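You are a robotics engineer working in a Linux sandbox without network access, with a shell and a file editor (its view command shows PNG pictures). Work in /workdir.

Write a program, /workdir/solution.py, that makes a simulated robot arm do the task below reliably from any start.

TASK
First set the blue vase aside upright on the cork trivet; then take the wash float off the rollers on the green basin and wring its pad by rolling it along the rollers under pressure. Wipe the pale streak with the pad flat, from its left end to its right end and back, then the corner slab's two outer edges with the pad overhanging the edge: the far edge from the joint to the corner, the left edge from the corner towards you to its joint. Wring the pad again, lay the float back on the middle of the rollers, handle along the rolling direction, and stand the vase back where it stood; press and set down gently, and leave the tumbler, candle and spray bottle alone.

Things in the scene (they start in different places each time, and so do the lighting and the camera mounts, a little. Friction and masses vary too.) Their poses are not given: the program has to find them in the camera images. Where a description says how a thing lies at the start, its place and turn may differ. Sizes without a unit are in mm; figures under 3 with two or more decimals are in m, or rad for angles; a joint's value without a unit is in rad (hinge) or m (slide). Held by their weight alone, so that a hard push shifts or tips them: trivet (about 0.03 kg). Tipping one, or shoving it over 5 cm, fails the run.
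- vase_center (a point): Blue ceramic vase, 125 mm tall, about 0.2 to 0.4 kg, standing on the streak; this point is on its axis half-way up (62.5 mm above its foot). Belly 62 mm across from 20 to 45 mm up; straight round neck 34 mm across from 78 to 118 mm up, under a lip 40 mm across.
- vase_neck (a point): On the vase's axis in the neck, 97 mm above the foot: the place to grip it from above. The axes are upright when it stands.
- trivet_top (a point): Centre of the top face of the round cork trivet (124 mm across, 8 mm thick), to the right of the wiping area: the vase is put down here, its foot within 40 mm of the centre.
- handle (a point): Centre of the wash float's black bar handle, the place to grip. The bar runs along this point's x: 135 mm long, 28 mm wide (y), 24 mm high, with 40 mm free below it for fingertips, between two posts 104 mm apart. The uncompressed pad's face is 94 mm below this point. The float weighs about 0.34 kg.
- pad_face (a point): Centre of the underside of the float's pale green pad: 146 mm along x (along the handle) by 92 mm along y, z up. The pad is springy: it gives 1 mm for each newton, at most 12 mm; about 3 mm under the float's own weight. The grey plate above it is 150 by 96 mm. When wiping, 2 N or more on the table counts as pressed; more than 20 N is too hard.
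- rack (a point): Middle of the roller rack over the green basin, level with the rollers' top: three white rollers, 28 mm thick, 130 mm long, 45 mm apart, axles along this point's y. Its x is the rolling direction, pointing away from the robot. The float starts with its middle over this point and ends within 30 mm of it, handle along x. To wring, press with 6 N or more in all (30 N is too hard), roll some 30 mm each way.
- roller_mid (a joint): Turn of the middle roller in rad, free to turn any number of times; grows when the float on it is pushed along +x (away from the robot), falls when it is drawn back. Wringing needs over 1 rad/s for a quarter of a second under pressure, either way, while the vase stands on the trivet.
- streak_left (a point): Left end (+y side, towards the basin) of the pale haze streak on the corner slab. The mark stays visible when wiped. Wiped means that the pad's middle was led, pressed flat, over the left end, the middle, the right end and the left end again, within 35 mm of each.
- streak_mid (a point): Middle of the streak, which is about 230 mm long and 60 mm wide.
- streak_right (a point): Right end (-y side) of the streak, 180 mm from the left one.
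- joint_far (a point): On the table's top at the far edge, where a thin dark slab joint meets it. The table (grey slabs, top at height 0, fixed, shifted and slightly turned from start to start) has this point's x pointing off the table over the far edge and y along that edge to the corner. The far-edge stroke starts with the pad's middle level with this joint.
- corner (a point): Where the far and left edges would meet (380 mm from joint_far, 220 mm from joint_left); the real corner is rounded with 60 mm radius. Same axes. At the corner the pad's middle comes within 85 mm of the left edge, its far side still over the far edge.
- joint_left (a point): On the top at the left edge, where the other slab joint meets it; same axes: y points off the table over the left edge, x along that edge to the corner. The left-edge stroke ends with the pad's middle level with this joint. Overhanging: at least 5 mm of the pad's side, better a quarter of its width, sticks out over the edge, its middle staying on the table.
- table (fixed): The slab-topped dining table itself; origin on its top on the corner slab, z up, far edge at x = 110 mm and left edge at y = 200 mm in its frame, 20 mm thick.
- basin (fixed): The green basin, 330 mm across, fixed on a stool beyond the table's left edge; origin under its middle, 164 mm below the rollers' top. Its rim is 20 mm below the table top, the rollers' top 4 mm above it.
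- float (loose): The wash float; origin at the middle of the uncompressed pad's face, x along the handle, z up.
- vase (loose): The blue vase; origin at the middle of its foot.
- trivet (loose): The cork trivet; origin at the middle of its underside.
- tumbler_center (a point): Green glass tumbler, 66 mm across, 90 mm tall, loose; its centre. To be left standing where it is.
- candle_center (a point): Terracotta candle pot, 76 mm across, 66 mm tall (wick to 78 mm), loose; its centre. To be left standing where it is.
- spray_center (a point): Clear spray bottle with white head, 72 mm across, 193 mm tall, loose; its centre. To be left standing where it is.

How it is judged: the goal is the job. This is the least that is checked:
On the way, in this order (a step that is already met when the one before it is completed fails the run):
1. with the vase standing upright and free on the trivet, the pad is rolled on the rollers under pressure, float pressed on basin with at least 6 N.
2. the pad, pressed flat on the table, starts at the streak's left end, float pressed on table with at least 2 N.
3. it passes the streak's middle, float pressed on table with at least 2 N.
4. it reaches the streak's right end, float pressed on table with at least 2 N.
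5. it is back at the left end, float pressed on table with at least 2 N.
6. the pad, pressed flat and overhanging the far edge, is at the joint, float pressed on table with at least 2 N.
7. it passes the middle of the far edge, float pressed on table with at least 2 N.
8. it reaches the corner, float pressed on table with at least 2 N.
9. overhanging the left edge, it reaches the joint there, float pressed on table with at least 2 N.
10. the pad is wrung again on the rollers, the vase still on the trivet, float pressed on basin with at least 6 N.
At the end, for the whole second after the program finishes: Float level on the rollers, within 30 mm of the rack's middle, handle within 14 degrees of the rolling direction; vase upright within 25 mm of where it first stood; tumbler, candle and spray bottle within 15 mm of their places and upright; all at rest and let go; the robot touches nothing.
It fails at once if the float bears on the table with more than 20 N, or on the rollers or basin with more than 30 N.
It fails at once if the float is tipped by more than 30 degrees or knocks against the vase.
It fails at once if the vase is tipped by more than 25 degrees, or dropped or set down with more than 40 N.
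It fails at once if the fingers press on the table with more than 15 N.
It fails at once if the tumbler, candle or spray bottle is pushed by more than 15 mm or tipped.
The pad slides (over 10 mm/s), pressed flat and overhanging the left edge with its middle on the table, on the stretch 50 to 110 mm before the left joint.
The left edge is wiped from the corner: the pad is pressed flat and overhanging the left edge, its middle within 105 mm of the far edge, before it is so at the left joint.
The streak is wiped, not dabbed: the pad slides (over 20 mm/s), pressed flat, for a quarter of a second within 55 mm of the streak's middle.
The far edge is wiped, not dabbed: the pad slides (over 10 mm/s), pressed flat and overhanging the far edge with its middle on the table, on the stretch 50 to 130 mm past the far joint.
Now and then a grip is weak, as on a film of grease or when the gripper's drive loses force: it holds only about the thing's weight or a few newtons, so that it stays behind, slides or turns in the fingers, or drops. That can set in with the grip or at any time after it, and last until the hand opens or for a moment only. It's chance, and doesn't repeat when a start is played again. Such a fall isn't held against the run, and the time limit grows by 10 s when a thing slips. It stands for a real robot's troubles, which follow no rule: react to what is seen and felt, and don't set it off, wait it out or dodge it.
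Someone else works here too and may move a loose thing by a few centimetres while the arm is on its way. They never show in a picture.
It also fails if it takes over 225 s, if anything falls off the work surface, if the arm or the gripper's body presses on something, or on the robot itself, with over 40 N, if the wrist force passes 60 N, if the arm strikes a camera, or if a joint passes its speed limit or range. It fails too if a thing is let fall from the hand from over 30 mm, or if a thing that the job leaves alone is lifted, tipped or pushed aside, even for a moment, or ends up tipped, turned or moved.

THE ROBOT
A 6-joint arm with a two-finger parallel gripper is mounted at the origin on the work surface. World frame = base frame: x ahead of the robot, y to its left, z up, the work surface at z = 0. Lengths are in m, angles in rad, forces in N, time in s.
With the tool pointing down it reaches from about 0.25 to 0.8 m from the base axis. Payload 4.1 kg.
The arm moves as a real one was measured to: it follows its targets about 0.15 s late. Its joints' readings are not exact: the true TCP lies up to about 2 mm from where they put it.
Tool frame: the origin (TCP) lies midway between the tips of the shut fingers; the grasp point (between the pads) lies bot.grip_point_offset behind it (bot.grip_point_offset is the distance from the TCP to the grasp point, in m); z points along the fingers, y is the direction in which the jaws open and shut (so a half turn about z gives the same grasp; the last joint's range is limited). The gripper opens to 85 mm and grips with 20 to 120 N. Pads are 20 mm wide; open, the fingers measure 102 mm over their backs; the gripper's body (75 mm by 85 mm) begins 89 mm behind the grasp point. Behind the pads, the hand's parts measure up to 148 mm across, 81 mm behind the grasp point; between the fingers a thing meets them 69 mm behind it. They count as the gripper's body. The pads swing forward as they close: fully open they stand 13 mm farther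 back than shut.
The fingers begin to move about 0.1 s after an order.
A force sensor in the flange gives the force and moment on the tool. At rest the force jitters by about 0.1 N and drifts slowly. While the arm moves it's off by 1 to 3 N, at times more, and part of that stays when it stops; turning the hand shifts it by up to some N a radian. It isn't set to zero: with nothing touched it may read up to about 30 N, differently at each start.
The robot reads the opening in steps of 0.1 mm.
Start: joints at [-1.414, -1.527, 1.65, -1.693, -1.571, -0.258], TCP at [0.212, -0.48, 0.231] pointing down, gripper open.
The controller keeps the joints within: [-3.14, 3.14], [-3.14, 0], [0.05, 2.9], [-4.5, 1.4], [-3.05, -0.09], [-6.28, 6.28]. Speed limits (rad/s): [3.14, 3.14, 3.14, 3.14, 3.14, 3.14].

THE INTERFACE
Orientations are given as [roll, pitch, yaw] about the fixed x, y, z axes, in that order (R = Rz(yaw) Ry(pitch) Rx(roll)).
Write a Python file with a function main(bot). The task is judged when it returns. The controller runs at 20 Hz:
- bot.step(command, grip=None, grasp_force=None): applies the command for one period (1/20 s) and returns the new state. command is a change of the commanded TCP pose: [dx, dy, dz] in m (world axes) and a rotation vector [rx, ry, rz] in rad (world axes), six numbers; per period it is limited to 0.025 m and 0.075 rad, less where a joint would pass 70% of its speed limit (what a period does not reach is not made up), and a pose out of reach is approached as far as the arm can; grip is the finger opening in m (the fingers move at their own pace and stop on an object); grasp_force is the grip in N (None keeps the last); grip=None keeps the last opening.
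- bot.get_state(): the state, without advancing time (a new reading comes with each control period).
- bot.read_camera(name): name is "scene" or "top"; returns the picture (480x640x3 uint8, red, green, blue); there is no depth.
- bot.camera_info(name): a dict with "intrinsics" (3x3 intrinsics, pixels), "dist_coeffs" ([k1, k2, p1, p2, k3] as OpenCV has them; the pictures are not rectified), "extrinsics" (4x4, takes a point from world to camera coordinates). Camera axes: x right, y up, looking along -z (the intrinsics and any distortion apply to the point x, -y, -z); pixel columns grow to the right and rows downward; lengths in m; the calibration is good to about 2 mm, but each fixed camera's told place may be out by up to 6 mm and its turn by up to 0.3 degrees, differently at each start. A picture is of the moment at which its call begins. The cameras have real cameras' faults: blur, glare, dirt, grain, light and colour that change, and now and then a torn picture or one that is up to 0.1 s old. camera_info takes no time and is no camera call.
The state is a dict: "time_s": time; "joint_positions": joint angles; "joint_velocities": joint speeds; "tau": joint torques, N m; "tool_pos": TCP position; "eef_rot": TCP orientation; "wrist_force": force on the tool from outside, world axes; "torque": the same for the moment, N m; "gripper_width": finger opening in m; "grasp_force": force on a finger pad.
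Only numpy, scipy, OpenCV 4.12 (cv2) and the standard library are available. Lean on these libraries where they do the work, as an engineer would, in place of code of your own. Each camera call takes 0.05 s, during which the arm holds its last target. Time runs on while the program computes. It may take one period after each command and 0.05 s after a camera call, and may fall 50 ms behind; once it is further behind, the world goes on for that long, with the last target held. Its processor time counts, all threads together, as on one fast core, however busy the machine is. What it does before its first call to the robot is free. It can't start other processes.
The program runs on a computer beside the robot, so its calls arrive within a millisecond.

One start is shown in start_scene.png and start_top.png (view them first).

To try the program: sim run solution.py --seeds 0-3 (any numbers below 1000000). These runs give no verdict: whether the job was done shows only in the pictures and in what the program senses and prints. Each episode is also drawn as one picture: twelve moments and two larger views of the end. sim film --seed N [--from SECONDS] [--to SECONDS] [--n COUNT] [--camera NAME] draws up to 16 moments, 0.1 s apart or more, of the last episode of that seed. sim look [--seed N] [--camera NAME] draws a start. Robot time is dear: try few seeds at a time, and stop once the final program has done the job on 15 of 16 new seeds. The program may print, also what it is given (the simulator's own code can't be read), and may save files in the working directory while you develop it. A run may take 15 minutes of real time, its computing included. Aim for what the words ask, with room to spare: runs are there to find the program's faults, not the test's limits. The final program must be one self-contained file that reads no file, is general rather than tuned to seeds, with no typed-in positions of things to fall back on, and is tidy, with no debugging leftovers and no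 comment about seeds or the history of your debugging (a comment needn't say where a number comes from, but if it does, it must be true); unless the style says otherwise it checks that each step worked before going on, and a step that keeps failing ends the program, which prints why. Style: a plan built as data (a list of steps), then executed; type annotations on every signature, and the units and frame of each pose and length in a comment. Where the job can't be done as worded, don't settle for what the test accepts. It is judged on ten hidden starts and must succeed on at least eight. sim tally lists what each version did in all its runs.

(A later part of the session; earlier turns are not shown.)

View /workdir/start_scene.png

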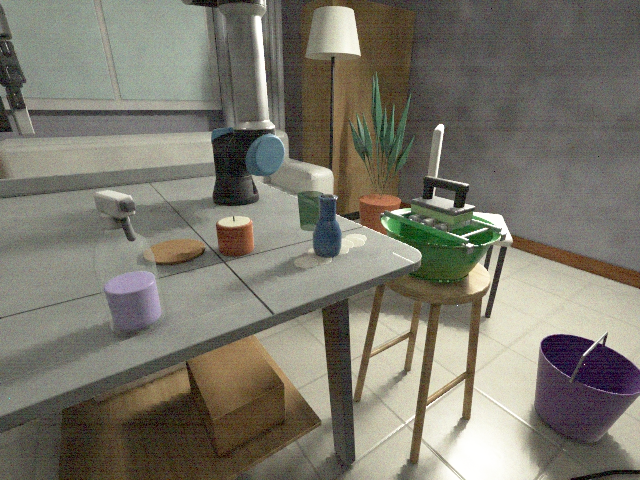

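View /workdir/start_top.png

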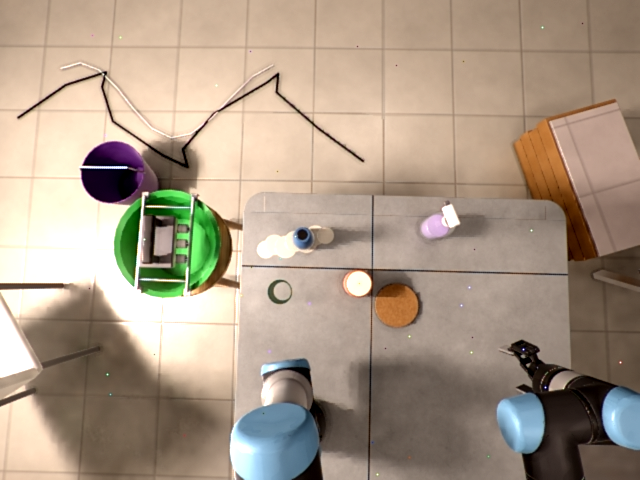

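```bash
cd /workdir; cat > solution.py <<'E'
"""Set a vase aside, wipe a streak and two table edges with a wash float, and put all back.

Units are m, rad, N and s. A pose is [x, y, z, yaw] of an upright thing's origin, or of the TCP
with the tool pointing down, in the world (robot base) frame unless a comment says otherwise.
The job is the list PLAN at the end of the file.
"""
import itertools
from dataclasses import dataclass, replace
from typing import Any, Callable, Optional, Sequence

import cv2
import numpy as np
from scipy import ndimage, optimize, sparse
from scipy.sparse import csgraph
from scipy.spatial.transform import Rotation

Array = np.ndarray
cv2.setNumThreads(1)


class StepFailed(Exception):
    """A step did not work; the message says why."""


# ------------------------------------------------------------------ geometry

X, Y, Z, YAW = np.eye(4)  # unit changes of a pose


def turned(points: Any, yaw: Any) -> Array:
    """Points (..., 2 or 3) turned about z by yaw [rad]."""
    x, y, *z = np.moveaxis(np.asarray(points, float), -1, 0)
    cos, sin = np.cos(yaw), np.sin(yaw)
    return np.stack(np.broadcast_arrays(cos * x - sin * y, sin * x + cos * y, *z), -1)


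def to_world(pose: Array, points: Any) -> Array:
    """Points (..., 2 or 3) [m] of the pose's own frame, in the world frame."""
    return turned(points, pose[3]) + pose[:np.shape(points)[-1]]


def to_local(pose: Array, points: Array) -> Array:
    """World points (..., 2 or 3) [m], in the pose's own frame."""
    return turned(points - pose[:points.shape[-1]], -pose[3])


def apart(first: Array, second: Array) -> Any:
    """Horizontal distance [m] between poses."""
    return np.linalg.norm(first[..., :2] - second[..., :2], axis=-1)


def span(reach: float, step: float) -> Array:
    """Evenly spaced values from -reach to reach, zero among them."""
    count = round(reach / step)
    return np.arange(-count, count + 1) * step


def lattice(*axes: Any) -> Array:
    """All combinations of the axes' values, shaped (len, len, ..., number of axes)."""
    return np.stack(np.meshgrid(*axes, indexing="ij"), -1).astype(float)


# ------------------------------------------------------------------ what things look like

# A tint weighs log(red, green, blue) so that a part scores above its surroundings.
Tint = tuple[float, float, float]
BLUE, ORANGE, RED = (-0.6, -0.15, 0.5), (0.5, 0.0, -0.5), (0.5, -0.5, 0.0)
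GREEN, PURPLE = (-0.5, 1.0, -0.5), (0.5, -1.0, 0.5)
DARK, PALE, CREAM = (-0.3, -0.4, -0.3), (0.3, 0.4, 0.3), (1.0, 0.6, -0.8)
ANY_COLOUR = (0.0, 0.0, 0.0)


@dataclass(frozen=True)
class Part:
    """A convex solid, or a thin line if it has two corners."""
    corners: Array  # (n, 3) [m], in the thing's frame
    tint: Tint


Model = Sequence[Part]  # later parts hide earlier ones


def lathe(tint: Tint, *rings: tuple[float, float], at: tuple[float, float] = (0, 0)) -> Part:
    """A round part from (height, radius) rings about a vertical axis through `at`; all in m."""
    angles = np.linspace(0, 2 * np.pi, 32, endpoint=False)
    return Part(np.vstack([turned([r, 0, z], angles) for z, r in rings]) + [*at, 0], tint)


def prism(tint: Tint, length: float, *levels: tuple[float, float],
          at: tuple[float, float] = (0, 0)) -> Part:
    """A part of one length (x) with (height, width along y) levels, centred on `at`; all in m."""
    corners = [lattice([-length / 2, length / 2], [-w / 2, w / 2], [z]) for z, w in levels]
    return Part(np.reshape(corners, (-1, 3)) + [*at, 0], tint)


def line(tint: Tint, start: Sequence[float], end: Sequence[float]) -> Part:
    """A thin line between two points [m]."""
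    return Part(np.array([start, end], float), tint)


FAR_EDGE, LEFT_EDGE = 0.110, 0.200  # x and y [m], table frame
LEFT_JOINT, FAR_JOINT = -0.110, -0.180  # x and y [m], table frame
CORNER_RADIUS = 0.060  # [m]
ROLLER_TOP, TRIVET_TOP = 0.004, 0.008  # z [m], world frame
TRIVET_RADIUS, VASE_FOOT_RADIUS = 0.062, 0.022  # [m]
PAD_HALF = np.array([0.073, 0.046])  # half length and half width [m]
PAD_STIFFNESS = 1000.0  # [N/m]
FLOAT_WEIGHT = 3.3  # [N]

# All in m in each thing's own frame; the rack's origin is level with the rollers' top, and the
# streak's y runs from its right end to its left.
MODELS: dict[str, Model] = {
    "table": [line(DARK, (LEFT_JOINT, LEFT_EDGE, 0), (LEFT_JOINT, -0.45, 0)),
              line(DARK, (FAR_EDGE, FAR_JOINT, 0), (-0.40, FAR_JOINT, 0))],
    "rack": [lathe(GREEN, (-0.165, 0.095), (-0.022, 0.162)),
             *(line(PURPLE, (-0.14, y, -0.008), (0.14, y, -0.008)) for y in (-0.074, 0.074)),
             *(line(PURPLE, (x, -0.06, -0.016), (x, 0.06, -0.016)) for x in (-0.11, 0.11))],
    "float": [prism(ANY_COLOUR, 0.146, (0.004, 0.092), (0.031, 0.092)),
              prism(PURPLE, 0.150, (0.031, 0.096), (0.042, 0.096)),
              *(prism(DARK, 0.022, (0.042, 0.022), (0.083, 0.022), at=(x, 0))
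                for x in (-0.052, 0.052)),
              prism(DARK, 0.132, (0.083, 0.020), (0.088, 0.029), (0.098, 0.029), (0.104, 0.016))],
    "vase": [lathe(BLUE, (0, VASE_FOOT_RADIUS), (0.020, 0.031), (0.045, 0.031), (0.078, 0.017)),
             lathe(BLUE, (0.078, 0.017), (0.118, 0.017)),
             lathe(BLUE, (0.118, 0.020), (0.125, 0.020))],
    "trivet": [lathe(ORANGE, (0, TRIVET_RADIUS), (TRIVET_TOP, TRIVET_RADIUS))],
    "tumbler": [lathe(GREEN, (0, 0.025), (0.090, 0.033))],
    "candle": [lathe(RED, (0, 0.036), (0.065, 0.039)), lathe(PALE, (0.066, 0.034))],
    "spray": [lathe(PURPLE, (0.007, 0.031), (0.066, 0.031))],  # the liquid in it
    "streak": [lathe(CREAM, (0, radius), at=(x, y)) for x, y, radius in (
        (0, 0.09, 0.026), (0.009, 0.06, 0.030), (-0.006, 0.03, 0.033), (0.006, 0, 0.031),
        (-0.004, -0.03, 0.034), (0.007, -0.06, 0.030), (0, -0.09, 0.025))],
}
ROUND = ("vase", "trivet", "tumbler", "candle", "spray")
LOOSE = ("trivet", "tumbler", "candle", "spray", "vase", "float")

# The hand [m, origin at the TCP, z up]: open as seen from above, shut as seen from the side.
KNUCKLES = [prism(DARK, 0.024, (0.100, 0.008), at=(0, y)) for y in (-0.070, 0.070)]
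SHUT_HAND = [prism(PALE, 0.020, (0, 0.017), (0.074, 0.017)),
             prism(PALE, 0.020, (0.039, 0.027), (0.074, 0.027)),
             prism(PALE, 0.030, (0.074, 0.050), (0.116, 0.120), (0.130, 0.120))]


# ------------------------------------------------------------------ seeing

GRID = 0.005  # [m] between the places tried in a search
LEAST_MATCH = 0.15  # a lower score means that the thing is not seen


class Camera:
    """A fixed camera whose told pose can be corrected."""

    def __init__(self, info: dict[str, Any]) -> None:
        self.intrinsics = np.asarray(info["intrinsics"], float)
        self.distortion = np.asarray(info["dist_coeffs"], float)
        told = np.diag([1.0, -1, -1, 1]) @ np.asarray(info["extrinsics"], float)  # OpenCV's axes
        self.told_turn = told[:3, :3]
        self.told_place = -told[:3, :3].T @ told[:3, 3]  # [m], world frame
        self.correct(np.zeros(6))

    def correct(self, error: Array) -> None:
        """Apply a shift [m, world frame] and a rotation vector [rad, camera frame]."""
        self.place = self.told_place + error[:3]
        self.turn = Rotation.from_rotvec(error[3:]).as_matrix() @ self.told_turn

    def project(self, points: Array) -> Array:
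        """Pixels (..., 2) of world points (..., 3) [m]; cv2.projectPoints without its Jacobian."""
        local = (points - self.place) @ self.turn.T
        x, y = local[..., 0] / local[..., 2], local[..., 1] / local[..., 2]
        k1, k2, p1, p2, k3 = self.distortion
        r2 = x * x + y * y
        scale = 1 + r2 * (k1 + r2 * (k2 + r2 * k3)) + 2 * (p1 * y + p2 * x)
        (fx, _, cx), (_, fy, cy), _ = self.intrinsics
        return np.stack([fx * (x * scale + p2 * r2) + cx, fy * (y * scale + p1 * r2) + cy], -1)


@dataclass(frozen=True)
class Outline:
    """Samples along a model's visible outline."""
    points: Array  # (n, 3) [m], in the thing's frame
    normals: Array  # (n, 2) outward, in the picture
    tints: Array  # (n, 3)
    solid: Array  # (n,) False on thin lines


@dataclass(frozen=True)
class View:
    """A picture, as log colours, and the camera that took it."""
    camera: Camera
    image: Array

    def change_since(self, earlier: "View") -> "View":
        """A view that is pale where something has come into the picture."""
        change = self.image - earlier.image
        change = np.abs(change - np.median(change[::4, ::4], (0, 1))).mean(-1)
        return View(self.camera, cv2.merge([0.5 * np.tanh(change / 0.25)] * 3))

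    def outline(self, model: Model, pose: Array, count: int) -> Outline:
        """Up to `count` samples of the outline that the model shows at a pose."""
        pixels = [self.camera.project(to_world(pose, p.corners)).astype(np.float32) for p in model]
        orders = [cv2.convexHull(p, returnPoints=False).ravel() for p in pixels]
        hulls = [p[order] for p, order in zip(pixels, orders)]
        spacing = sum(cv2.arcLength(hull, True) for hull in hulls) / count
        samples = []
        for i, (part, hull, order) in enumerate(zip(model, hulls, orders)):
            sides = np.roll(hull, -1, 0) - hull
            lengths = np.linalg.norm(sides, axis=1)
            ends = np.cumsum(lengths, dtype=float)
            along = np.arange(spacing / 2, ends[-1] - 1e-6, spacing)
            side = np.searchsorted(ends, along)
            rest = ((ends[side] - along) / lengths[side])[:, None]
            corners = part.corners[order]
            points = corners[side] * rest + np.roll(corners, -1, 0)[side] * (1 - rest)
            normals = sides[side][:, ::-1] * [1, -1] / lengths[side, None]
            beside = hull[side] + sides[side] * (1 - rest) + normals
            covers = [hulls[j] for j, other in enumerate(model) if len(other.corners) > 2
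                      and (j > i or (j < i and other.tint == part.tint))]
            samples += [(point, normal, part.tint, len(part.corners) > 2)
                        for point, normal, pixel in zip(points, normals, beside.tolist())
                        if all(cv2.pointPolygonTest(cover, pixel, False) < 0 for cover in covers)]
        return Outline(*map(np.array, zip(*samples)))

    def match(self, outline: Outline, poses: Array, gap: float) -> Array:
        """How well the picture, sampled `gap` pixels either side of the outline, shows the
        thing at each of the poses (n, 4): 0 for nothing there, towards 1 for a clear match."""
        pixels = self.camera.project(turned(outline.points, poses[:, 3:]) + poses[:, None, :3])
        inside, outside = (
            cv2.remap(self.image, (pixels + offset).astype(np.float32), None, cv2.INTER_LINEAR,
                      borderMode=cv2.BORDER_REPLICATE)
            for offset in (-gap * outline.normals * outline.solid[:, None], gap * outline.normals))
        contrast = np.einsum("pnc,nc->pn", inside - outside, outline.tints.astype(np.float32))
        plain = ~outline.tints.any(1)
        contrast[:, plain] = np.abs(inside[:, plain] - outside[:, plain]).mean(-1)
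        return (contrast / (np.abs(contrast) + 0.12)).mean(1)

    def scores(self, model: Model, poses: Array) -> Array:
        """The match at each of some poses (..., 4) that lie close together."""
        flat = poses.reshape(-1, 4)
        outline = self.outline(model, flat.mean(0), 240)
        return self.match(outline, flat, 1.3).reshape(poses.shape[:-1])


def search(views: Sequence[View], model: Model, centre: Array, reach: Sequence[float],
           slack: int = 1) -> Array:
    """The best-matching pose within reach = (x [m], y [m], yaw [rad]) of a centre pose, along
    that pose's axes. The views may disagree within a window of `slack` grid cells."""
    places = to_world(centre, lattice(span(reach[0], GRID), span(reach[1], GRID), [0])[:, :, 0])
    tiles = [np.ix_(rows, columns) for rows, columns in itertools.product(
        *(np.array_split(np.arange(size), size // 30 + 1) for size in places.shape[:2]))]
    radius = max(np.abs(part.corners[:, :2]).max() for part in model)
    best_score, best_pose = -np.inf, centre
    for yaw in centre[3] + span(reach[2], 1.5 * GRID / radius):
        poses = np.insert(places, 3, yaw, -1)
        scores = np.zeros((len(views), *places.shape[:2]))
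        for (view, score), tile in itertools.product(zip(views, scores), tiles):
            flat = poses[tile].reshape(-1, 4)
            outline = view.outline(model, flat.mean(0), 40 + 15 * len(model))
            score[tile] = view.match(outline, flat, 2.0).reshape(score[tile].shape)
        total = (ndimage.maximum_filter(scores, (1, slack, slack)) + 0.2 * scores).sum(0)
        if total.max() > best_score:
            best_score, best_pose = total.max(), poses.reshape(-1, 4)[total.argmax()]
    return best_pose


def refine(views: Sequence[View], name: str, pose: Array) -> Array:
    """Climb from a nearby pose to the thing's best match, in ever smaller moves."""
    moves = np.array([0.004 * X, 0.004 * Y] + ([] if name in ROUND else [0.02 * YAW]))
    steps = lattice(*[(0, -1, 1)] * len(moves)).reshape(-1, len(moves)) @ moves
    for size, gap in ((1, 2.0), (0.5, 1.3), (0.25, 1.3), (0.125, 1.3)):
        outlines = [view.outline(MODELS[name], pose, 240) for view in views]
        for _ in range(4):
            poses = pose + size * steps
            best = sum(v.match(o, poses, gap) for v, o in zip(views, outlines)).argmax()
            pose = poses[best]
            if best == 0:
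                break
    return pose


def find_all(views: Sequence[View], slack: int) -> dict[str, Array]:
    """Poses of the table, the rack and the loose things, each sought wherever it can stand."""
    poses: dict[str, Array] = {}

    def find(name: str, centre: Array, reach: Sequence[float]) -> None:
        poses[name] = refine(views, name, search(views, MODELS[name], centre, reach, slack))

    def by_table(x: float, y: float, z: float) -> Array:  # [m], table frame
        return np.append(to_world(poses["table"], [x, y, z]), poses["table"][3])

    find("table", 0.55 * X, (0.15, 0.18, 0.12))  # the arm's reach ahead of its base
    find("rack", by_table(0, LEFT_EDGE + 0.24, ROLLER_TOP), (0.18, 0.10, 0.40))
    find("float", poses["rack"] - FLOAT_WEIGHT / PAD_STIFFNESS * Z, (0.04, 0.04, 0.20))
    for name in ROUND:
        find(name, by_table(FAR_EDGE - 0.26, LEFT_EDGE - 0.41, 0), (0.25, 0.40, 0))
    return poses


@dataclass(frozen=True)
class Landmark:
    """A point that helps to correct the cameras."""
    place: Array  # [m], world frame, as first believed
    doubt: Array  # standard deviation of each coordinate [m]
    pixels: dict[Camera, Array]  # where the cameras show it


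def shared_landmarks(views: Sequence[View], poses: dict[str, Array]) -> list[Landmark]:
    """Points of known height on the things, as each camera shows them by itself."""
    marks = {"table": [(LEFT_JOINT, LEFT_EDGE, 0), (FAR_EDGE, FAR_JOINT, 0),  # [m], own frames
                       (LEFT_JOINT, FAR_JOINT, 0)],
             "trivet": [(0, 0, 0.004)], "vase": [(0, 0, 0.06)], "tumbler": [(0, 0, 0.045)],
             "rack": [(0, 0, -0.03)], "float": [(0, 0, 0.05)]}
    landmarks = []
    for name, points in marks.items():
        model = MODELS[name]
        fits = [refine([v], name, search([v], model, poses[name], (0.025, 0.025, 0))) for v in views]
        for point in points:
            pixels = {view.camera: view.camera.project(to_world(fit, point))
                      for view, fit in zip(views, fits) if view.scores(model, fit) > LEAST_MATCH}
            landmarks.append(Landmark(to_world(poses[name], point), np.array([0.1, 0.1, 0.0005]),
                                      pixels))
    return landmarks


def hand_landmark(view: View, model: Model, tcp: Array, across: Array) -> Landmark:
    """Where the view shows the hand, sought along two directions (2, 4) about its known pose."""
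    poses = tcp + lattice(span(0.016, 0.0005), span(0.016, 0.0005)).reshape(-1, 2) @ across
    scores = view.scores(model, poses)
    if scores.max() < LEAST_MATCH:
        raise StepFailed("the hand is not seen")
    middle = np.vstack([part.corners for part in model]).mean(0)
    pixel = view.camera.project(to_world(poses[scores.argmax()], middle))
    return Landmark(to_world(tcp, middle), np.full(3, 0.0007), {view.camera: pixel})


def adjust_cameras(cameras: Sequence[Camera], landmarks: Sequence[Landmark]) -> None:
    """Bundle adjustment: correct the cameras' poses so that they agree on the landmarks."""
    camera_doubt = np.array([0.004] * 3 + [0.003] * 3)  # [m], [rad]
    pixel_doubt = 0.6

    def residuals(errors: Array) -> Array:  # errors are in standard deviations
        of_cameras, of_marks = np.split(errors, [6 * len(cameras)])
        for camera, error in zip(cameras, of_cameras.reshape(-1, 6)):
            camera.correct(error * camera_doubt)
        misses = np.concatenate([(camera.project(mark.place + error * mark.doubt) - pixel)
                                 for mark, error in zip(landmarks, of_marks.reshape(-1, 3))
                                 for camera, pixel in mark.pixels.items()]) / pixel_doubt
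        return np.append(errors, misses / (1 + (misses / 2) ** 2) ** 0.25)  # eased for outliers

    start = np.zeros(6 * len(cameras) + 3 * len(landmarks))
    residuals(optimize.least_squares(residuals, start, max_nfev=30).x)


# ------------------------------------------------------------------ finding room

@dataclass(frozen=True)
class Bulk:
    """The room that something takes: an upright box with rounded sides; m, in its own frame."""
    bottom: float
    top: float
    radius: float = 0.0
    half_length: float = 0.0
    half_width: float = 0.0


@dataclass(frozen=True)
class Grip:
    """How a thing is held."""
    height: float  # of the grasp point above the thing's origin [m]
    top: float  # of the thing above its origin [m]
    width: float  # between the pads [m]
    force: float  # [N]


GRIPS = {"vase": Grip(0.097, 0.125, 0.034, 40.0), "float": Grip(0.091, 0.106, 0.028, 80.0)}
OPENING = 0.070  # of the fingers on their way to a grip [m]
BULKS = {
    "vase": [Bulk(0, 0.125, 0.031)],
    "float": [Bulk(0, 0.106, 0, 0.075, 0.048)],
    "trivet": [Bulk(0, 0.030, TRIVET_RADIUS)],  # taller than it is, so that the float goes round
    "tumbler": [Bulk(0, 0.090, 0.033)],
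    "candle": [Bulk(0, 0.078, 0.038)],
    "spray": [Bulk(0, 0.193, 0.036), Bulk(0.140, 0.193, 0.050)],  # its head may point any way
}
OPEN_FINGERS = Bulk(-0.020, 0.060, 0, 0.012, OPENING / 2 + 0.012)  # origin at the grasp point
HAND_BODY = Bulk(0.050, 0.300, 0.010, 0.028, 0.064)  # origin at the grasp point
LEAST_ROOM = 0.004  # [m] that every planned path leaves free

Obstacle = tuple[Array, Bulk]  # a round bulk and its pose


def room(poses: Array, bulks: Sequence[Bulk], obstacles: Sequence[Obstacle]) -> Array:
    """Horizontal clearance [m] of the bulks at each of the poses (..., 4), all at one height."""
    least = np.ones(poses.shape[:-1])
    height = poses[..., 2].min()
    for bulk, (pose, other) in itertools.product(bulks, obstacles):
        if height + bulk.bottom < pose[2] + other.top + 0.01 \
                and height + bulk.top > pose[2] + other.bottom:
            offset = np.abs(turned(pose[:2] - poses[..., :2], -poses[..., 3]))
            outside = np.maximum(offset - [bulk.half_length, bulk.half_width], 0)
            least = np.minimum(least, np.linalg.norm(outside, axis=-1) - bulk.radius - other.radius)
    return least


def corridor(course: Array, sideways: Array, turns: Array) -> Array:
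    """Poses (station, shift, turn, 4) about a course (n, 4), shifted [m] and turned [rad]."""
    heading = np.gradient(course[:, :2], axis=0)
    normals = turned([0, 1, 0], np.arctan2(heading[:, 1], heading[:, 0])) @ [X, Y, Z]
    return (course[:, None, None] + normals[:, None, None] * sideways[:, None, None]
            + turns[:, None] * YAW)


def cheapest_path(poses: Array, cost: Array, to_enter: Array, to_leave: Array) -> Optional[Array]:
    """The cheapest way along a corridor, smoothed, or None. Every pose has a cost per move,
    one to start there and one to end there; infinity forbids."""
    nodes = np.arange(cost.size).reshape(cost.shape)
    entry, exit_ = np.full(cost.size, cost.size), np.full(cost.size, cost.size + 1)
    edges = [(entry, nodes, to_enter + cost), (nodes, exit_, to_leave + cost)]
    for move in itertools.product((0, 1), (-1, 0, 1), (-1, 0, 1)):
        if any(move):
            here = tuple(slice(max(-m, 0), n - max(m, 0)) for m, n in zip(move, cost.shape))
            there = tuple(slice(max(m, 0), n - max(-m, 0)) for m, n in zip(move, cost.shape))
            edges.append((nodes[here], nodes[there],
                          np.linalg.norm(move) * (cost[here] + cost[there]) / 2))
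    tails, heads, weights = (np.concatenate([e[k].ravel() for e in edges]) for k in range(3))
    free = np.isfinite(weights)
    graph = sparse.csr_matrix((weights[free], (tails[free], heads[free])), (cost.size + 2,) * 2)
    _, before = csgraph.dijkstra(graph, indices=entry[0], return_predecessors=True)
    way = [before[exit_[0]]]
    if way[0] < 0:
        return None
    while before[way[-1]] != entry[0]:
        way.append(before[way[-1]])
    path = poses.reshape(-1, 4)[way[::-1]]
    return np.vstack([path[0], ndimage.gaussian_filter1d(path, 1.0, 0, mode="nearest"), path[-1]])


def plan_carry(start: Array, goal: Array, bulks: Sequence[Bulk],
               obstacles: Sequence[Obstacle]) -> Optional[Array]:
    """A level path of poses from start to goal that keeps well clear of the obstacles, or None."""
    course = np.linspace(start, goal, 3 + int(max(apart(start, goal) / 0.01,
                                                  abs(goal[3] - start[3]) / 0.13)))
    sideways, turns = span(0.16, 0.008), span(np.pi / 2, np.pi / 24)
    poses = corridor(course, sideways, turns)
    clearance = room(poses, bulks, obstacles)
    cost = 1 + (np.maximum(0.035 - clearance, 0) / 0.012) ** 2
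    cost[clearance < LEAST_ROOM - 0.001] = np.inf
    to_enter, to_leave = np.full((2, *cost.shape), np.inf)
    to_enter[0, len(sideways) // 2, len(turns) // 2] = 0
    to_leave[-1, len(sideways) // 2, len(turns) // 2] = 0
    return cheapest_path(poses, cost, to_enter, to_leave)


def plan_stroke(course: Array, leeway: float, bulks: Sequence[Bulk], obstacles: Sequence[Obstacle],
                penalty: Callable[[Array], Array]) -> Array:
    """Float poses that follow a course (n, 4) as closely as the obstacles allow: turned, shifted
    aside by up to `leeway` [m] or cut short. `penalty` adds a cost to poses that are unwelcome."""
    sideways, turns = span(leeway, 0.003), span(np.pi / 2, np.pi / 24)
    poses = corridor(course, sideways, turns)
    clearance = room(poses, bulks, obstacles)
    common = (np.maximum(0.018 - clearance, 0) / 0.012) ** 2 + (turns / 2) ** 2 + penalty(poses)
    common[clearance < LEAST_ROOM] = np.inf
    to_enter, to_leave = (40 * (common + (apart(poses, end) / 0.02) ** 2) for end in course[[0, -1]])
    path = cheapest_path(poses, 1 + common + (sideways[:, None] / 0.02) ** 2, to_enter, to_leave)
    if path is None:
        raise StepFailed("there is no room for the pad")
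    return path


def edge_course(table: Array) -> Array:
    """Float poses from the far joint round the corner to the left joint, with a quarter of the
    pad's width over the edge."""
    radius = CORNER_RADIUS - PAD_HALF[1] / 2  # [m]
    x, y = FAR_EDGE - CORNER_RADIUS, LEFT_EDGE - CORNER_RADIUS  # of the rounding [m], table frame
    bend = np.linspace(0, np.pi / 2, 13)
    places = np.vstack([np.linspace([x + radius, FAR_JOINT], [x + radius, y], 65)[:-1],
                        turned([radius, 0], bend) + [x, y],
                        np.linspace([x, y + radius], [LEFT_JOINT, y + radius], 33)[1:]])
    yaws = np.pad(bend, (64, 32), "edge") - np.pi / 2 + table[3]
    return np.column_stack([to_world(table, places), np.zeros(len(yaws)), yaws])


def inset(table: Array, poses: Array) -> Any:
    """How far [m] the poses lie inside the table's far and left edges and its rounded corner."""
    beyond = to_local(table, poses[..., :2]) - [FAR_EDGE, LEFT_EDGE] + CORNER_RADIUS
    return (CORNER_RADIUS - np.linalg.norm(np.maximum(beyond, 0), axis=-1)
            - np.minimum(beyond.max(-1), 0))


def streak_penalty(table: Array, poses: Array) -> Array:
    """Keeps the pad's middle on the table and, where the streak allows, its side off the stretch
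    of the left edge that is to be wiped last."""
    middle, yaw = to_local(table, poses[..., :2]), poses[..., 3] - table[3]
    side = middle[..., 1] + PAD_HALF[0] * np.abs(np.sin(yaw)) + PAD_HALF[1] * np.abs(np.cos(yaw))
    early = (side > LEFT_EDGE + 0.001) & (middle[..., 0] < LEFT_JOINT + 0.08)
    return np.where(inset(table, poses) < 0.015, np.inf, 2.2 * early)


# ------------------------------------------------------------------ moving

PERIOD = 0.05  # [s]
TURN_RATE = 1.0  # [rad/s]
TRAVEL_HEIGHT = 0.225  # of the TCP, above all things [m]


class Arm:
    """Moves the downward-pointing tool along paths of TCP poses."""

    def __init__(self, bot: Any) -> None:
        self.bot = bot
        self.state = bot.get_state()
        self.target = np.append(self.state["tool_pos"], self.state["eef_rot"][2])

    def command(self, pose: Array, **fingers: float) -> None:
        """One control period towards a pose."""
        change = np.clip(pose - self.target, [-0.024] * 3 + [-0.07], [0.024] * 3 + [0.07])
        self.state = self.bot.step([*change[:3], 0, 0, change[3]], **fingers)
        self.target = self.target + change

    def wait(self, seconds: float, **fingers: float) -> Array:
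        """Hold still; the mean wrist force [N, world axes] meanwhile."""
        forces = []
        for _ in range(round(seconds / PERIOD)):
            self.command(self.target, **fingers)
            forces.append(self.state["wrist_force"])
        return np.mean(forces, 0)

    def force(self) -> Array:
        """The wrist force [N, world axes] at rest, with the sensor's offset still in it."""
        return self.wait(0.3)

    def follow(self, path: Any, speed: float, until: Callable[[], bool] = lambda: False,
               limit: float = 15.0) -> bool:
        """Run through the poses at `speed` [m/s] and come to rest; True if `until` ended the move
        early. Fails if the wrist force changes by more than `limit` [N]."""
        path = np.vstack([self.target, path])
        legs = np.diff(path, axis=0)
        times = np.append(0, np.cumsum(np.maximum(np.linalg.norm(legs[:, :3], axis=1) / speed,
                                                  np.abs(legs[:, 3]) / TURN_RATE)))
        ramp = int(np.clip(speed / 0.02, 3, 11))  # periods
        clock = np.pad(np.linspace(0, times[-1], int(times[-1] / PERIOD) + 2),
                       (ramp // 2, ramp // 2 + 7), "edge")
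        clock = ndimage.uniform_filter1d(clock, ramp, mode="nearest")
        before = np.array(self.state["wrist_force"])
        for pose in np.column_stack([np.interp(clock, times, column) for column in path.T]):
            self.command(pose)
            bumped = np.linalg.norm(self.state["wrist_force"] - before) > limit
            if bumped or until():
                self.command(np.append(self.state["tool_pos"], self.target[3]))
                self.wait(0.3)
                if bumped:
                    raise StepFailed("the hand met something in its way")
                return True
        return False

    def to_height(self, height: float, speed: float, until: Callable[[], bool] = lambda: False,
                  limit: float = 15.0) -> bool:
        """Move straight up or down to a TCP height [m]; otherwise as `follow`."""
        return self.follow(self.target + (height - self.target[2]) * Z, speed, until, limit)

    def lower_until(self, height: float, speed: float, force: float) -> bool:
        """Sink to a TCP height [m]; True if the wrist's z reading passed `force` [N] on the way."""
        while self.to_height(height, speed, lambda: self.state["wrist_force"][2] > force, 30.0):
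            if self.force()[2] > force - 1.5:
                return True
        return False

    def travel(self, pose: Array) -> None:
        """Take the empty hand to a pose, passing above everything."""
        if self.target[2] < TRAVEL_HEIGHT - 0.001:
            self.to_height(TRAVEL_HEIGHT, 0.2, limit=40.0)
        self.follow(pose + max(TRAVEL_HEIGHT - pose[2], 0) * Z, 0.4)
        if pose[2] < TRAVEL_HEIGHT:
            self.to_height(pose[2], 0.15)

    def set_fingers(self, opening: float, rate: float, force: float) -> None:
        """Change the opening [m] at a rate [m/s], with a grip force [N]."""
        start = self.state["gripper_width"]
        for width in np.linspace(start, opening, int(abs(opening - start) / rate / PERIOD) + 2):
            self.command(self.target, grip=float(width), grasp_force=force)
        self.wait(0.3)


# ------------------------------------------------------------------ the job's skills

CARRY_HEIGHTS = (0.022, 0.115)  # of a carried thing's origin [m]: low, or else over the others
WRING_FORCE, WIPE_FORCE = 9.0, 7.0  # [N]
END_TOLERANCE = 0.030  # [m] by which an obstacle may keep the pad from a stroke's end


class Job:
    """What is known of the scene, and the skills that the plan is made of."""

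    def __init__(self, bot: Any) -> None:
        self.bot = bot
        self.arm = Arm(bot)
        self.park = self.arm.target.copy()  # TCP pose that leaves both cameras a free view
        self.top, self.scene = (Camera(bot.camera_info(name)) for name in ("top", "scene"))
        self.poses: dict[str, Array] = {}  # of the things, world frame
        self.clear_match: dict[str, Array] = {}  # each thing's score in the two first views
        self.vase_home = np.zeros(4)  # pose
        self.held: Optional[str] = None
        self.held_width = 0.0  # [m]
        self.shortfalls: list[str] = []

    def report(self, text: str) -> None:
        """Print a line of progress."""
        print(f"{self.arm.state['time_s']:6.1f} s  {text}")

    # -------------------------------------------------------------- looking

    def view(self, camera: Camera, frames: int = 3) -> View:
        """A picture of the still scene; the median of some frames drops grain and torn ones."""
        name = "top" if camera is self.top else "scene"
        image = ndimage.rank_filter if False else None
        image = np.sort([self.bot.read_camera(name) for _ in range(frames)], 0)[frames // 2]
        return View(camera, np.log(cv2.GaussianBlur(image.astype(np.float32), (0, 0), 0.7) + 20))

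    def survey(self) -> None:
        """Find everything, and correct the cameras by where they show the hand."""
        views = [self.view(self.top, 5), self.view(self.scene, 5)]
        poses = find_all(views, slack=3)
        landmarks = shared_landmarks(views, poses)

        towards_camera = self.scene.place - poses["table"][:3]
        yaw = np.arctan2(towards_camera[1], towards_camera[0])
        self.arm.wait(PERIOD, grip=0.085)
        self.arm.travel(np.array([*self.top.place[:2], TRAVEL_HEIGHT, yaw]))
        landmarks.append(hand_landmark(self.view(self.top), KNUCKLES, self.arm.target,
                                       np.array([X, Y])))
        self.arm.wait(PERIOD, grip=0.0)
        self.arm.travel(np.array([*poses["table"][:2], TRAVEL_HEIGHT, yaw]))
        landmarks.append(hand_landmark(self.view(self.scene).change_since(views[1]), SHUT_HAND,
                                       self.arm.target, np.array([[*turned(Y[:3], yaw), 0], Z])))
        self.arm.wait(PERIOD, grip=OPENING)
        adjust_cameras([self.top, self.scene], landmarks)

        self.poses = {}
        for name, pose in find_all(views, slack=1).items():
            self.clear_match[name] = np.array([v.scores(MODELS[name], pose) for v in views])
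            if self.clear_match[name].max() < LEAST_MATCH:
                raise StepFailed(f"the {name} is not seen")
            self.poses[name] = pose
        self.vase_home = self.poses["vase"].copy()

    def rest_height(self, name: str, pose: Array) -> float:
        """Height [m] of a loose thing's origin when it stands at a pose."""
        if name == "float":
            ground = 0.0 if inset(self.poses["table"], pose) > 0 else ROLLER_TOP
            return ground - FLOAT_WEIGHT / PAD_STIFFNESS
        on_trivet = name == "vase" and apart(pose, self.poses["trivet"]) < TRIVET_RADIUS
        return TRIVET_TOP if on_trivet else 0.0

    def can_rest(self, name: str, pose: Array) -> bool:
        """Whether the vase or the float would stand firm at a pose."""
        on_table = inset(self.poses["table"], pose)
        if name == "float":
            return bool(on_table > 0.008 or apart(pose, self.poses["rack"]) < 0.04)
        from_rim = abs(apart(pose, self.poses["trivet"]) - TRIVET_RADIUS)
        return bool(min(on_table, from_rim) > VASE_FOOT_RADIUS)

    def locate(self, views: Sequence[View], name: str, reach: float) -> Optional[Array]:
        """A loose thing's pose within `reach` [m] of its last one, from the views that show it."""
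        model, turn = MODELS[name], 0 if name in ROUND else 0.4
        pose = search(views, model, self.poses[name], (reach, reach, turn))
        pose[2] = self.rest_height(name, pose)
        fits = [(view, view.scores(model, refine([view], name, pose))) for view in views]
        showing = [view for (view, score), clear in zip(fits, self.clear_match[name])
                   if score > max(0.6 * clear, LEAST_MATCH)]
        return refine(showing, name, pose) if showing else None

    def glance(self) -> list[str]:
        """Look past the arm for loose things that have been moved; their names."""
        views = [self.view(self.top), self.view(self.scene)]
        moved = []
        for name in LOOSE:
            old, model = self.poses[name], MODELS[name]
            was = np.array([view.scores(model, old) for view in views])
            if name == self.held or (was > np.maximum(0.8 * self.clear_match[name], 0.3)).any():
                continue
            new = self.locate(views, name, 0.06)
            if new is not None and apart(new, old) > 0.008 and \
                    max([view.scores(model, new) for view in views] - was) > 0.12:
                self.report(f"the {name} has been moved by {1000 * apart(new, old):.0f} mm")
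                self.poses[name] = new
                moved.append(name)
        return moved

    def inspect(self, wanted: Optional[str] = None) -> list[View]:
        """Take the arm out of the way and measure all loose things anew; `wanted` must be seen."""
        self.arm.travel(self.park)
        views = [self.view(self.top, 5), self.view(self.scene, 5)]
        for name in LOOSE:
            pose = self.locate(views, name, 0.12 if name == wanted else 0.06)
            if pose is not None:
                self.poses[name] = pose
            elif name == wanted:
                raise StepFailed(f"the {name} is not seen standing")
        return views

    def find_streak(self) -> None:
        """Find the streak, on which the vase stood."""
        self.arm.travel(self.park)
        views = [self.view(self.top, 5), self.view(self.scene, 5)]
        centre = np.append(self.vase_home[:3], self.poses["table"][3])
        pose = refine(views, "streak", search(views, MODELS["streak"], centre, (0.07, 0.11, 0.8)))
        if max(view.scores(MODELS["streak"], pose) for view in views) < LEAST_MATCH:
            raise StepFailed("the streak is not seen")
        self.poses["streak"] = pose

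    # -------------------------------------------------------------- holding

    def tcp_offset(self, name: str) -> Array:
        """TCP pose less the pose of the thing held [m]."""
        return (GRIPS[name].height - self.bot.grip_point_offset) * Z

    def held_pose(self) -> Array:
        """Pose of the thing in the hand, if it has not slipped."""
        return self.arm.target - self.tcp_offset(self.held)

    def bulks(self, name: str, *of_hand: Bulk) -> list[Bulk]:
        """The room that a thing takes together with the hand on it, in the thing's frame."""
        up = GRIPS[name].height
        return BULKS[name] + [replace(bulk, bottom=bulk.bottom + up, top=bulk.top + up)
                              for bulk in (HAND_BODY, *of_hand)]

    def obstacles(self, *left_out: str) -> list[Obstacle]:
        """The round things that stand about."""
        return [(self.poses[name], bulk) for name in ROUND if name not in left_out
                for bulk in BULKS[name]]

    def with_free_fingers(self, pose: Array) -> Array:
        """A vase pose, turned so that the open hand has room; by choice the jaws close along the
        scene camera's line of sight, in which the vase's place is known least well."""
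        sight = self.scene.place - pose[:3]
        turns = span(np.pi / 2, np.pi / 24)
        poses = np.append(pose[:3], np.arctan2(sight[1], sight[0]) + np.pi / 2) + np.outer(turns, YAW)
        clearance = room(poses, self.bulks("vase", OPEN_FINGERS)[1:], self.obstacles("vase"))
        return poses[(np.minimum(clearance, 0.03) - 0.002 * np.abs(turns)).argmax()]

    def grip_is_off(self) -> bool:
        """Whether the fingers feel that the thing is slipping or gone."""
        state = self.arm.state
        return (abs(state["gripper_width"] - self.held_width) > 0.002
                or state["grasp_force"] < 0.4 * GRIPS[self.held].force)

    def check_grip(self) -> None:
        """Fail unless the thing is felt and seen to sit in the hand as it was gripped."""
        pose = self.held_pose()
        shifts = lattice(span(0.04, 0.002), [0], span(0.024, 0.001))  # [m], hand's frame
        scores = self.view(self.scene).scores(MODELS[self.held],
                                              np.insert(to_world(pose, shifts), 3, pose[3], -1))
        in_place = (np.abs(shifts) <= [0.008, 0, 0.003]).all(-1)
        if self.grip_is_off() or scores.max() > scores[in_place].max() + 0.05:
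            raise StepFailed(f"the {self.held} has slipped")

    def pick(self, name: str) -> None:
        """Grip the vase or the float where it stands, and lift it a little."""
        grip, pose = GRIPS[name], self.poses[name]
        tcp = (self.with_free_fingers(pose) if name == "vase" else pose) + self.tcp_offset(name)
        self.arm.wait(PERIOD, grip=OPENING)
        self.arm.travel(tcp + (pose[2] + grip.top + 0.015 - tcp[2]) * Z)
        if name in self.glance():
            raise StepFailed(f"the {name} is no longer under the hand")
        self.arm.to_height(tcp[2], 0.04, limit=8.0)
        if name in self.glance():
            raise StepFailed(f"the {name} is no longer between the fingers")
        self.arm.set_fingers(grip.width - 0.004, 0.05, grip.force)
        self.arm.wait(0.4, grip=0.0)
        self.held, self.held_width = name, self.arm.state["gripper_width"]
        if not -0.003 < self.held_width - grip.width < 0.008:
            raise StepFailed(f"the fingers closed to {1000 * self.held_width:.0f} mm on the {name}")
        self.lift()

    def lift(self) -> None:
        """Raise the held thing to the low carrying height and check the grip."""
        self.arm.to_height(CARRY_HEIGHTS[0] + self.tcp_offset(self.held)[2], 0.05, limit=30.0)
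        self.check_grip()

    def carry(self, goal: Array) -> None:
        """Take the held thing to hang above a goal pose. It stays low, so that a slip does no
        harm, unless there is no way round the other things."""
        name, offset = self.held, self.tcp_offset(self.held)
        obstacles = self.obstacles("vase", "trivet") if name == "vase" else self.obstacles()
        for height in CARRY_HEIGHTS:
            start, end = (pose + (height - pose[2]) * Z for pose in (self.held_pose(), goal))
            if np.allclose(start, end, atol=0.001):
                return
            path = plan_carry(start, end, self.bulks(name), obstacles)
            if path is not None:
                break
        else:
            raise StepFailed(f"there is no way for the {name}")

        def must_stop() -> bool:
            here = np.append(self.arm.state["tool_pos"], 0)
            return self.grip_is_off() and (self.can_rest(name, here)
                                           or self.arm.state["gripper_width"] < 0.01)

        if height > CARRY_HEIGHTS[0]:
            self.arm.to_height(height + offset[2], 0.15)
        self.arm.follow(path + offset, 0.18, must_stop)
        self.lift()

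    def touch_down(self) -> float:
        """Lower the held thing until it bears on what is below; the wrist's z reading [N] while it
        hung free."""
        rest = self.rest_height(self.held, self.held_pose()) + self.tcp_offset(self.held)[2]
        free = self.arm.force()[2]
        if self.held == "float":
            self.arm.lower_until(rest - 0.001, 0.02, free + 5.0)
        elif not self.arm.lower_until(rest + 0.004, 0.012, free + 4.0):
            self.arm.lower_until(rest - 0.004, 0.004, free + 2.5)
        return free

    def let_go(self) -> None:
        """Set the held thing down where it is and open the hand."""
        if self.arm.state["gripper_width"] > 0.01:
            self.touch_down()
        self.arm.set_fingers(OPENING, 0.05, GRIPS[self.held].force)
        self.poses[self.held] = self.held_pose()
        self.poses[self.held][2] = self.rest_height(self.held, self.held_pose())
        self.held = None

    def recover(self, name: Optional[str]) -> None:
        """After a failure: empty the hand, step back and find the thing in question again."""
        if self.held:
            self.let_go()
        if name:
            self.inspect(name)
        else:
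            self.arm.travel(self.park)

    def put(self, place: str, tolerance: float) -> None:
        """Set the held thing down on the "trivet", the "rack" or the vase's "home", and see that it
        stands within `tolerance` [m] of that place."""
        name = self.held

        def goal() -> Array:
            pose = self.vase_home if place == "home" else self.poses[place]
            if name == "float":
                return pose
            return self.with_free_fingers(pose + (self.rest_height(name, pose) - pose[2]) * Z)

        self.carry(goal())
        if place in self.glance():
            self.carry(goal())
        self.let_go()
        self.inspect(name)
        miss, askew = apart(self.poses[name], goal()), abs(self.poses[name][3] - goal()[3])
        self.report(f"the {name} stands {1000 * miss:.0f} mm from its place")
        if miss > tolerance or (name == "float" and askew > 0.15):
            raise StepFailed(f"the {name} is not in its place")

    # -------------------------------------------------------------- wringing and wiping

    def rub(self, strokes: Sequence[Array], force: float, speed: float) -> None:
        """Press the pad on with `force` [N] and lead it along strokes of float poses at `speed`
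        [m/s]. The pad is a spring, so keeping the height keeps the force."""
        self.carry(strokes[0][0])
        free = self.touch_down()
        pressed = self.arm.force()[2] - free
        nominal = (self.rest_height("float", self.held_pose()) - self.held_pose()[2]) \
            * PAD_STIFFNESS + FLOAT_WEIGHT
        if abs(pressed - nominal) > 4.0:
            raise StepFailed(f"the pad bears {pressed:.1f} N where {nominal:.1f} N were expected")
        height = self.arm.target[2] - (force - (pressed + nominal) / 2) / PAD_STIFFNESS
        self.arm.to_height(height, 0.015)
        first = self.arm.force()[2] - free
        for stroke in strokes:
            path = stroke.copy()
            path[:, 2] = height
            if self.arm.follow(path, speed, lambda: self.grip_is_off()
                               or self.arm.state["wrist_force"][2] > free + force + 8):
                raise StepFailed("the float does not sit firm in the hand")
        last = self.arm.force()[2]
        self.lift()
        last -= self.arm.force()[2]
        self.report(f"pressed with {first:.1f} N at the start, {last:.1f} N at the end")
        if min(first, last) < force - 2.5:
            raise StepFailed("the pad was not pressed on hard enough")

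    def wring(self) -> None:
        """Roll the pad to and fro on the rollers."""
        rack = self.poses["rack"]
        stops = [np.append(to_world(rack, [x, 0, 0]), rack[3])[None]  # x [m], rack frame
                 for x in (0, 0.03, -0.03, 0)]
        self.rub(stops, WRING_FORCE, 0.06)

    def note_shortfall(self, what: str, course: Array, path: Array) -> None:
        """Remember it if things in the way keep a path from a course's ends or middle."""
        miss = max(apart(path, pose).min() for pose in course[[0, len(course) // 2, -1]])
        self.report(f"the path keeps within {1000 * miss:.0f} mm of {what}")
        if miss > END_TOLERANCE:
            self.shortfalls.append(f"something keeps the pad {1000 * miss:.0f} mm from part of {what}")

    def wipe_streak(self) -> None:
        """Wipe from the streak's left end to its right end and back. If the trivet lies on the
        right end, the pad slides it aside a little."""
        self.glance()
        streak, table = self.poses["streak"], self.poses["table"]
        places = to_world(streak, np.linspace([0, 0.09, 0], [0, -0.09, 0], 37))  # [m], streak frame
        course = np.insert(places, 3, streak[3], -1)
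        paths = []
        for nudge in (0, 0.015, 0.030):  # [m]
            trivet = (self.poses["trivet"], replace(BULKS["trivet"][0], radius=TRIVET_RADIUS - nudge))
            paths.append(plan_stroke(course, 0.09, self.bulks("float"),
                                     [*self.obstacles("trivet"), trivet],
                                     lambda poses: streak_penalty(table, poses)))
            if apart(paths[-1][-1], course[-1]) < END_TOLERANCE:
                path = paths[-1]
                break
        else:
            path = paths[0]
        self.note_shortfall("the streak", course, path)
        self.rub([path, path[::-1]], WIPE_FORCE, 0.07)

    def wipe_edges(self) -> None:
        """Wipe the far edge from its joint to the corner, then the left edge to its joint."""
        self.glance()
        course = edge_course(self.poses["table"])
        path = plan_stroke(course, 0.012, self.bulks("float"), self.obstacles(),
                           lambda poses: np.zeros(poses.shape[:-1]))
        self.note_shortfall("the edges", course, path)
        self.rub([path], WIPE_FORCE, 0.07)


# ------------------------------------------------------------------ the plan

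@dataclass(frozen=True)
class Step:
    """One step of the job."""
    title: str
    holding: Optional[str]  # what must be in the hand; it is picked up first if it is not
    skill: Callable[..., None]  # a method of Job, which checks its own result
    arguments: tuple[Any, ...] = ()


PLAN = [  # the numbers are tolerances [m]
    Step("survey the scene", None, Job.survey),
    Step("set the vase on the trivet", "vase", Job.put, ("trivet", 0.025)),
    Step("find the streak", None, Job.find_streak),
    Step("wring the pad", "float", Job.wring),
    Step("wipe the streak", "float", Job.wipe_streak),
    Step("wipe the far and left edges", "float", Job.wipe_edges),
    Step("wring the pad again", "float", Job.wring),
    Step("lay the float on the rollers", "float", Job.put, ("rack", 0.018)),
    Step("stand the vase where it stood", "vase", Job.put, ("home", 0.015)),
]
TRIES = 4


def run_step(job: Job, step: Step) -> bool:
    """Try a step until it works; False if it keeps failing."""
    job.report(step.title)
    for attempt in range(TRIES):
        try:
            if attempt:
                job.recover(step.holding)
            if step.holding and not job.held:
                job.pick(step.holding)
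            step.skill(job, *step.arguments)
            return True
        except StepFailed as failure:
            job.report(f"try {attempt + 1} failed: {failure}")
    return False


def main(bot: Any) -> None:
    """Carry out the plan."""
    job = Job(bot)
    for step in PLAN:
        if not run_step(job, step):
            job.report(f"STOPPED: could not {step.title} in {TRIES} tries, for the reasons above")
            return
    job.report("NOT DONE AS WORDED: " + "; ".join(job.shortfalls) if job.shortfalls else "done")
E
sed -i '/rank_filter if False/d' solution.py
cat > dev/wrap.py <<'E'
import sys,time,pickle,numpy as np,cv2,traceback
sys.path.insert(0,'/workdir')
import solution as S
class Bot:
    def __init__(s,b): s.b=b;s.grip_point_offset=b.grip_point_offset;s.log=[];s.camera_info=b.camera_info;s.get_state=b.get_state;s.read_camera=b.read_camera
    def step(s,c,**k):
        st=s.b.step(c,**k);s.log.append([st['time_s'],*st['tool_pos'],st['eef_rot'][2],*st['wrist_force'],st['gripper_width'],st['grasp_force'],*st['torque'],*c[:3]]);return st
def main(bot):
    b=Bot(bot);shots=[];J=[];ev=[]
    v0=S.Job.view;r0=S.Job.report;a0=S.adjust_cameras
    def view(s,cam,frames=3):
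        v=v0(s,cam,frames);J[:]=[s]
        shots.append(dict(t=bot.get_state()['time_s'],cam='top' if cam is s.top else 'scene',img=(np.exp(v.image)-19.5).astype(np.uint8),tcp=s.arm.target.copy(),held=s.held,poses={k:p.copy() for k,p in s.poses.items()},by=sys._getframe(1).f_code.co_name));return v
    def rep(s,t): ev.append((s.arm.state['time_s'],t));r0(s,t)
    S.Job.view=view;S.Job.report=rep
    try: S.main(b)
    except Exception: print(traceback.format_exc())
    finally: S.Job.view=v0;S.Job.report=r0
    j=J[0];name='/workdir/data/r_%d.pk'%int(time.time()*1000)
    print(name,'moved', {n:round(float(S.apart(j.poses[n],[s for s in shots if s['poses']][0]['poses'][n]))*1e3,1) for n in S.LOOSE} if j.poses else '')
    pickle.dump(dict(log=np.array(b.log),shots=shots,ev=ev,cams={'top':vars(j.top),'scene':vars(j.scene)},info={n:bot.camera_info(n) for n in('top','scene')},poses=j.poses,clear=j.clear_match),open(name,'wb'))
E
cat > dev/off.py <<'E'
import sys,time,pickle,glob;sys.path.insert(0,'/workdir')
import numpy as np,cv2
from solution import *
from multiprocessing import Pool
fs=sorted(glob.glob('/workdir/data/g_*.npz'))
def mk(cam,fr): return View(cam,np.log(cv2.GaussianBlur(np.median(fr,0).astype(np.float32),(0,0),.7)+20))
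def views(i):
    d=np.load(fs[i])
    return [mk(Camera({k:d[n+'_'+k] for k in('intrinsics','dist_coeffs','extrinsics')}),d[n][:5]) for n in('top','scene')]
def run(i):
    V=views(i);t=time.time();P=find_all(V,3);t1=time.time()
    adjust_cameras([v.camera for v in V],shared_landmarks(V,P));t2=time.time()
    Q=find_all(V,1)
    Q['streak']=refine(V,'streak',search(V,MODELS['streak'],np.r_[Q['vase'][:3],Q['table'][3]],(.07,.11,.8)))
    return Q,{n:[float(v.scores(MODELS[n],p)) for v in V] for n,p in Q.items()},{n:apart(P[n],Q[n]) for n in P},(t1-t,t2-t1),[v.camera for v in V]
def draw(V,out,sc=1.5):
    ims=[]
    for k,v in enumerate(V):
        im=np.clip(np.exp(v.image)-20,0,255).astype(np.uint8)
        im=cv2.resize(im,None,fx=sc,fy=sc,interpolation=cv2.INTER_CUBIC)
        for n,p in out.items():
            for q in v.camera.project(to_world(p,v.outline(MODELS[n],p,60).points)):
                cv2.circle(im,(int((q[0]+.5)*sc),int((q[1]+.5)*sc)),1,(255,0,0),-1)
        f=lambda *a:[int(x*sc) for x in a]
        a,b,c,d=f(150,350,90,510) if k==0 else f(150,350,30,530);ims.append(im[a:b,c:d])
    return np.hstack(ims)[...,::-1]
if __name__=='__main__':
    R=Pool(4).map(run,range(len(fs)));pickle.dump(R,open('/tmp/R.pk','wb'));print(R[0][3])
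    for i,(Q,s,d,_,_) in enumerate(R): print(i,' | '.join(f"{n[:4]} {s[n][0]:.2f} {s[n][1]:.2f}"+(f" !{d[n]*1e3:.0f}" if d.get(n,0)>.012 else '') for n in Q))
E
export OMP_NUM_THREADS=1 OPENBLAS_NUM_THREADS=1; python3 dev/off.py
```

```text
(2.1790220737457275, 0.14640593528747559)
0 tabl 0.50 0.31 | rack 0.54 0.27 | floa 0.71 0.56 | vase 0.58 0.61 | triv 0.64 0.29 | tumb 0.46 0.50 | cand 0.50 0.51 | spra 0.21 0.36 | stre 0.56 0.57
1 tabl 0.59 0.36 !14 | rack 0.43 0.24 | floa 0.66 0.56 | vase 0.44 0.63 | triv 0.68 0.47 | tumb 0.41 0.42 | cand 0.57 0.52 | spra 0.34 0.36 | stre 0.43 0.36
2 tabl 0.64 0.39 | rack 0.48 0.25 | floa 0.67 0.56 | vase 0.63 0.65 | triv 0.67 0.56 | tumb 0.36 0.40 | cand 0.49 0.48 | spra 0.31 0.38 | stre 0.52 0.43
3 tabl 0.55 0.32 | rack 0.50 0.26 | floa 0.64 0.54 | vase 0.66 0.59 | triv 0.66 0.36 | tumb 0.40 0.38 | cand 0.55 0.52 | spra 0.38 0.38 | stre 0.60 0.39
4 tabl 0.52 0.32 | rack 0.42 0.28 | floa 0.67 0.57 | vase 0.55 0.68 | triv 0.64 0.58 | tumb 0.43 0.48 | cand 0.48 0.44 | spra 0.14 0.39 | stre 0.55 0.57
5 tabl 0.55 0.40 | rack 0.46 0.21 | floa 0.64 0.55 | vase 0.65 0.62 | triv 0.71 0.31 | tumb 0.60 0.53 | cand 0.58 0.47 | spra 0.36 0.37 | stre 0.61 0.43
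6 tabl 0.55 0.30 | rack 0.49 0.22 | floa 0.72 0.53 | vase 0.63 0.57 | triv 0.65 0.52 | tumb 0.30 0.31 | cand 0.53 0.48 | spra 0.40 0.24 | stre 0.37 0.30
7 tabl 0.61 0.35 | rack 0.52 0.22 | floa 0.59 0.54 | vase 0.65 0.61 | triv 0.67 0.50 | tumb 0.49 0.41 | cand 0.52 0.49 | spra 0.30 0.35 | stre 0.64 0.45
8 tabl 0.60 0.29 | rack 0.50 0.24 | floa 0.65 0.55 | vase 0.68 0.67 | triv 0.69 0.37 | tumb 0.53 0.44 | cand 0.60 0.49 | spra 0.36 0.30 | stre 0.53 0.34
9 tabl 0.59 0.40 | rack 0.40 0.27 | floa 0.48 0.55 | vase 0.50 0.66 | triv 0.40 0.53 | tumb 0.38 0.45 | cand 0.31 0.46 | spra 0.05 0.34 | stre 0.11 0.44
10 tabl 0.57 0.40 | rack 0.49 0.24 | floa 0.67 0.56 | vase 0.67 0.61 | triv 0.65 0.55 | tumb 0.35 0.41 | cand 0.49 0.25 | spra 0.29 0.38 | stre 0.44 0.39
11 tabl 0.35 0.33 | rack 0.29 0.27 | floa 0.44 0.56 | vase 0.41 0.66 | triv 0.52 0.35 | tumb 0.40 0.46 | cand 0.30 0.51 | spra 0.03 0.38 | stre 0.15 0.28
12 tabl 0.58 0.35 | rack 0.44 0.27 | floa 0.65 0.56 | vase 0.61 0.53 | triv 0.67 0.38 | tumb 0.38 0.28 | cand 0.57 0.49 | spra 0.37 0.37 | stre 0.55 0.40
13 tabl 0.61 0.37 | rack 0.50 0.24 | floa 0.68 0.54 | vase 0.63 0.62 | triv 0.66 0.35 | tumb 0.50 0.54 | cand 0.56 0.46 | spra 0.36 0.36 | stre 0.53 0.46
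14 tabl 0.67 0.38 | rack 0.46 0.28 | floa 0.57 0.54 | vase 0.61 0.66 | triv 0.65 0.31 | tumb 0.44 0.46 | cand 0.52 0.51 | spra 0.35 0.38 | stre 0.47 0.41
15 tabl 0.56 0.30 | rack 0.48 0.26 | floa 0.69 0.54 | vase 0.66 0.49 | triv 0.65 0.49 | tumb 0.48 0.21 | cand 0.57 0.54 | spra 0.40 0.39 | stre 0.60 0.54
16 tabl 0.65 0.30 | rack 0.53 0.26 | floa 0.68 0.54 | vase 0.66 0.65 | triv 0.65 0.55 | tumb 0.44 0.24 | cand 0.52 0.46 | spra 0.31 0.37 | stre 0.53 0.26
17 tabl 0.59 0.28 | rack 0.47 0.21 | floa 0.62 0.50 | vase 0.64 0.58 | triv 0.67 0.44 | tumb 0.57 0.43 | cand 0.60 0.50 | spra 0.42 0.38 | stre 0.54 0.47
18 tabl 0.57 0.32 | rack 0.42 0.26 | floa 0.57 0.52 | vase 0.57 0.61 | triv 0.62 0.51 | tumb 0.41 0.44 | cand 0.36 0.53 | spra 0.06 0.34 !611 | stre 0.36 0.45
19 tabl 0.52 0.30 | rack 0.47 0.25 | floa 0.71 0.55 | vase 0.64 0.62 | triv 0.68 0.31 | tumb 0.50 0.48 | cand 0.56 0.52 | spra 0.36 0.35 | stre 0.58 0.36
20 tabl 0.56 0.25 | rack 0.47 0.18 | floa 0.64 0.49 | vase 0.68 0.41 | triv 0.65 0.41 | tumb 0.45 0.34 | cand 0.62 0.46 | spra 0.37 0.32 | stre 0.48 0.35
21 tabl 0.51 0.26 | rack 0.48 0.22 | floa 0.56 0.55 | vase 0.65 0.58 | triv 0.67 0.54 | tumb 0.47 0.46 | cand 0.57 0.28 | spra 0.30 0.38 | stre 0.66 0.45
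22 tabl 0.57 0.31 | rack 0.50 0.25 | floa 0.71 0.51 | vase 0.64 0.41 | triv 0.67 0.34 | tumb 0.45 0.46 | cand 0.45 0.25 | spra 0.31 0.35 | stre 0.63 0.16
23 tabl 0.48 0.15 | rack 0.47 0.27 | floa 0.62 0.57 | vase 0.65 0.59 | triv 0.59 0.53 | tumb 0.41 0.15 | cand 0.47 0.54 | spra 0.39 0.28 | stre 0.56 0.42
```

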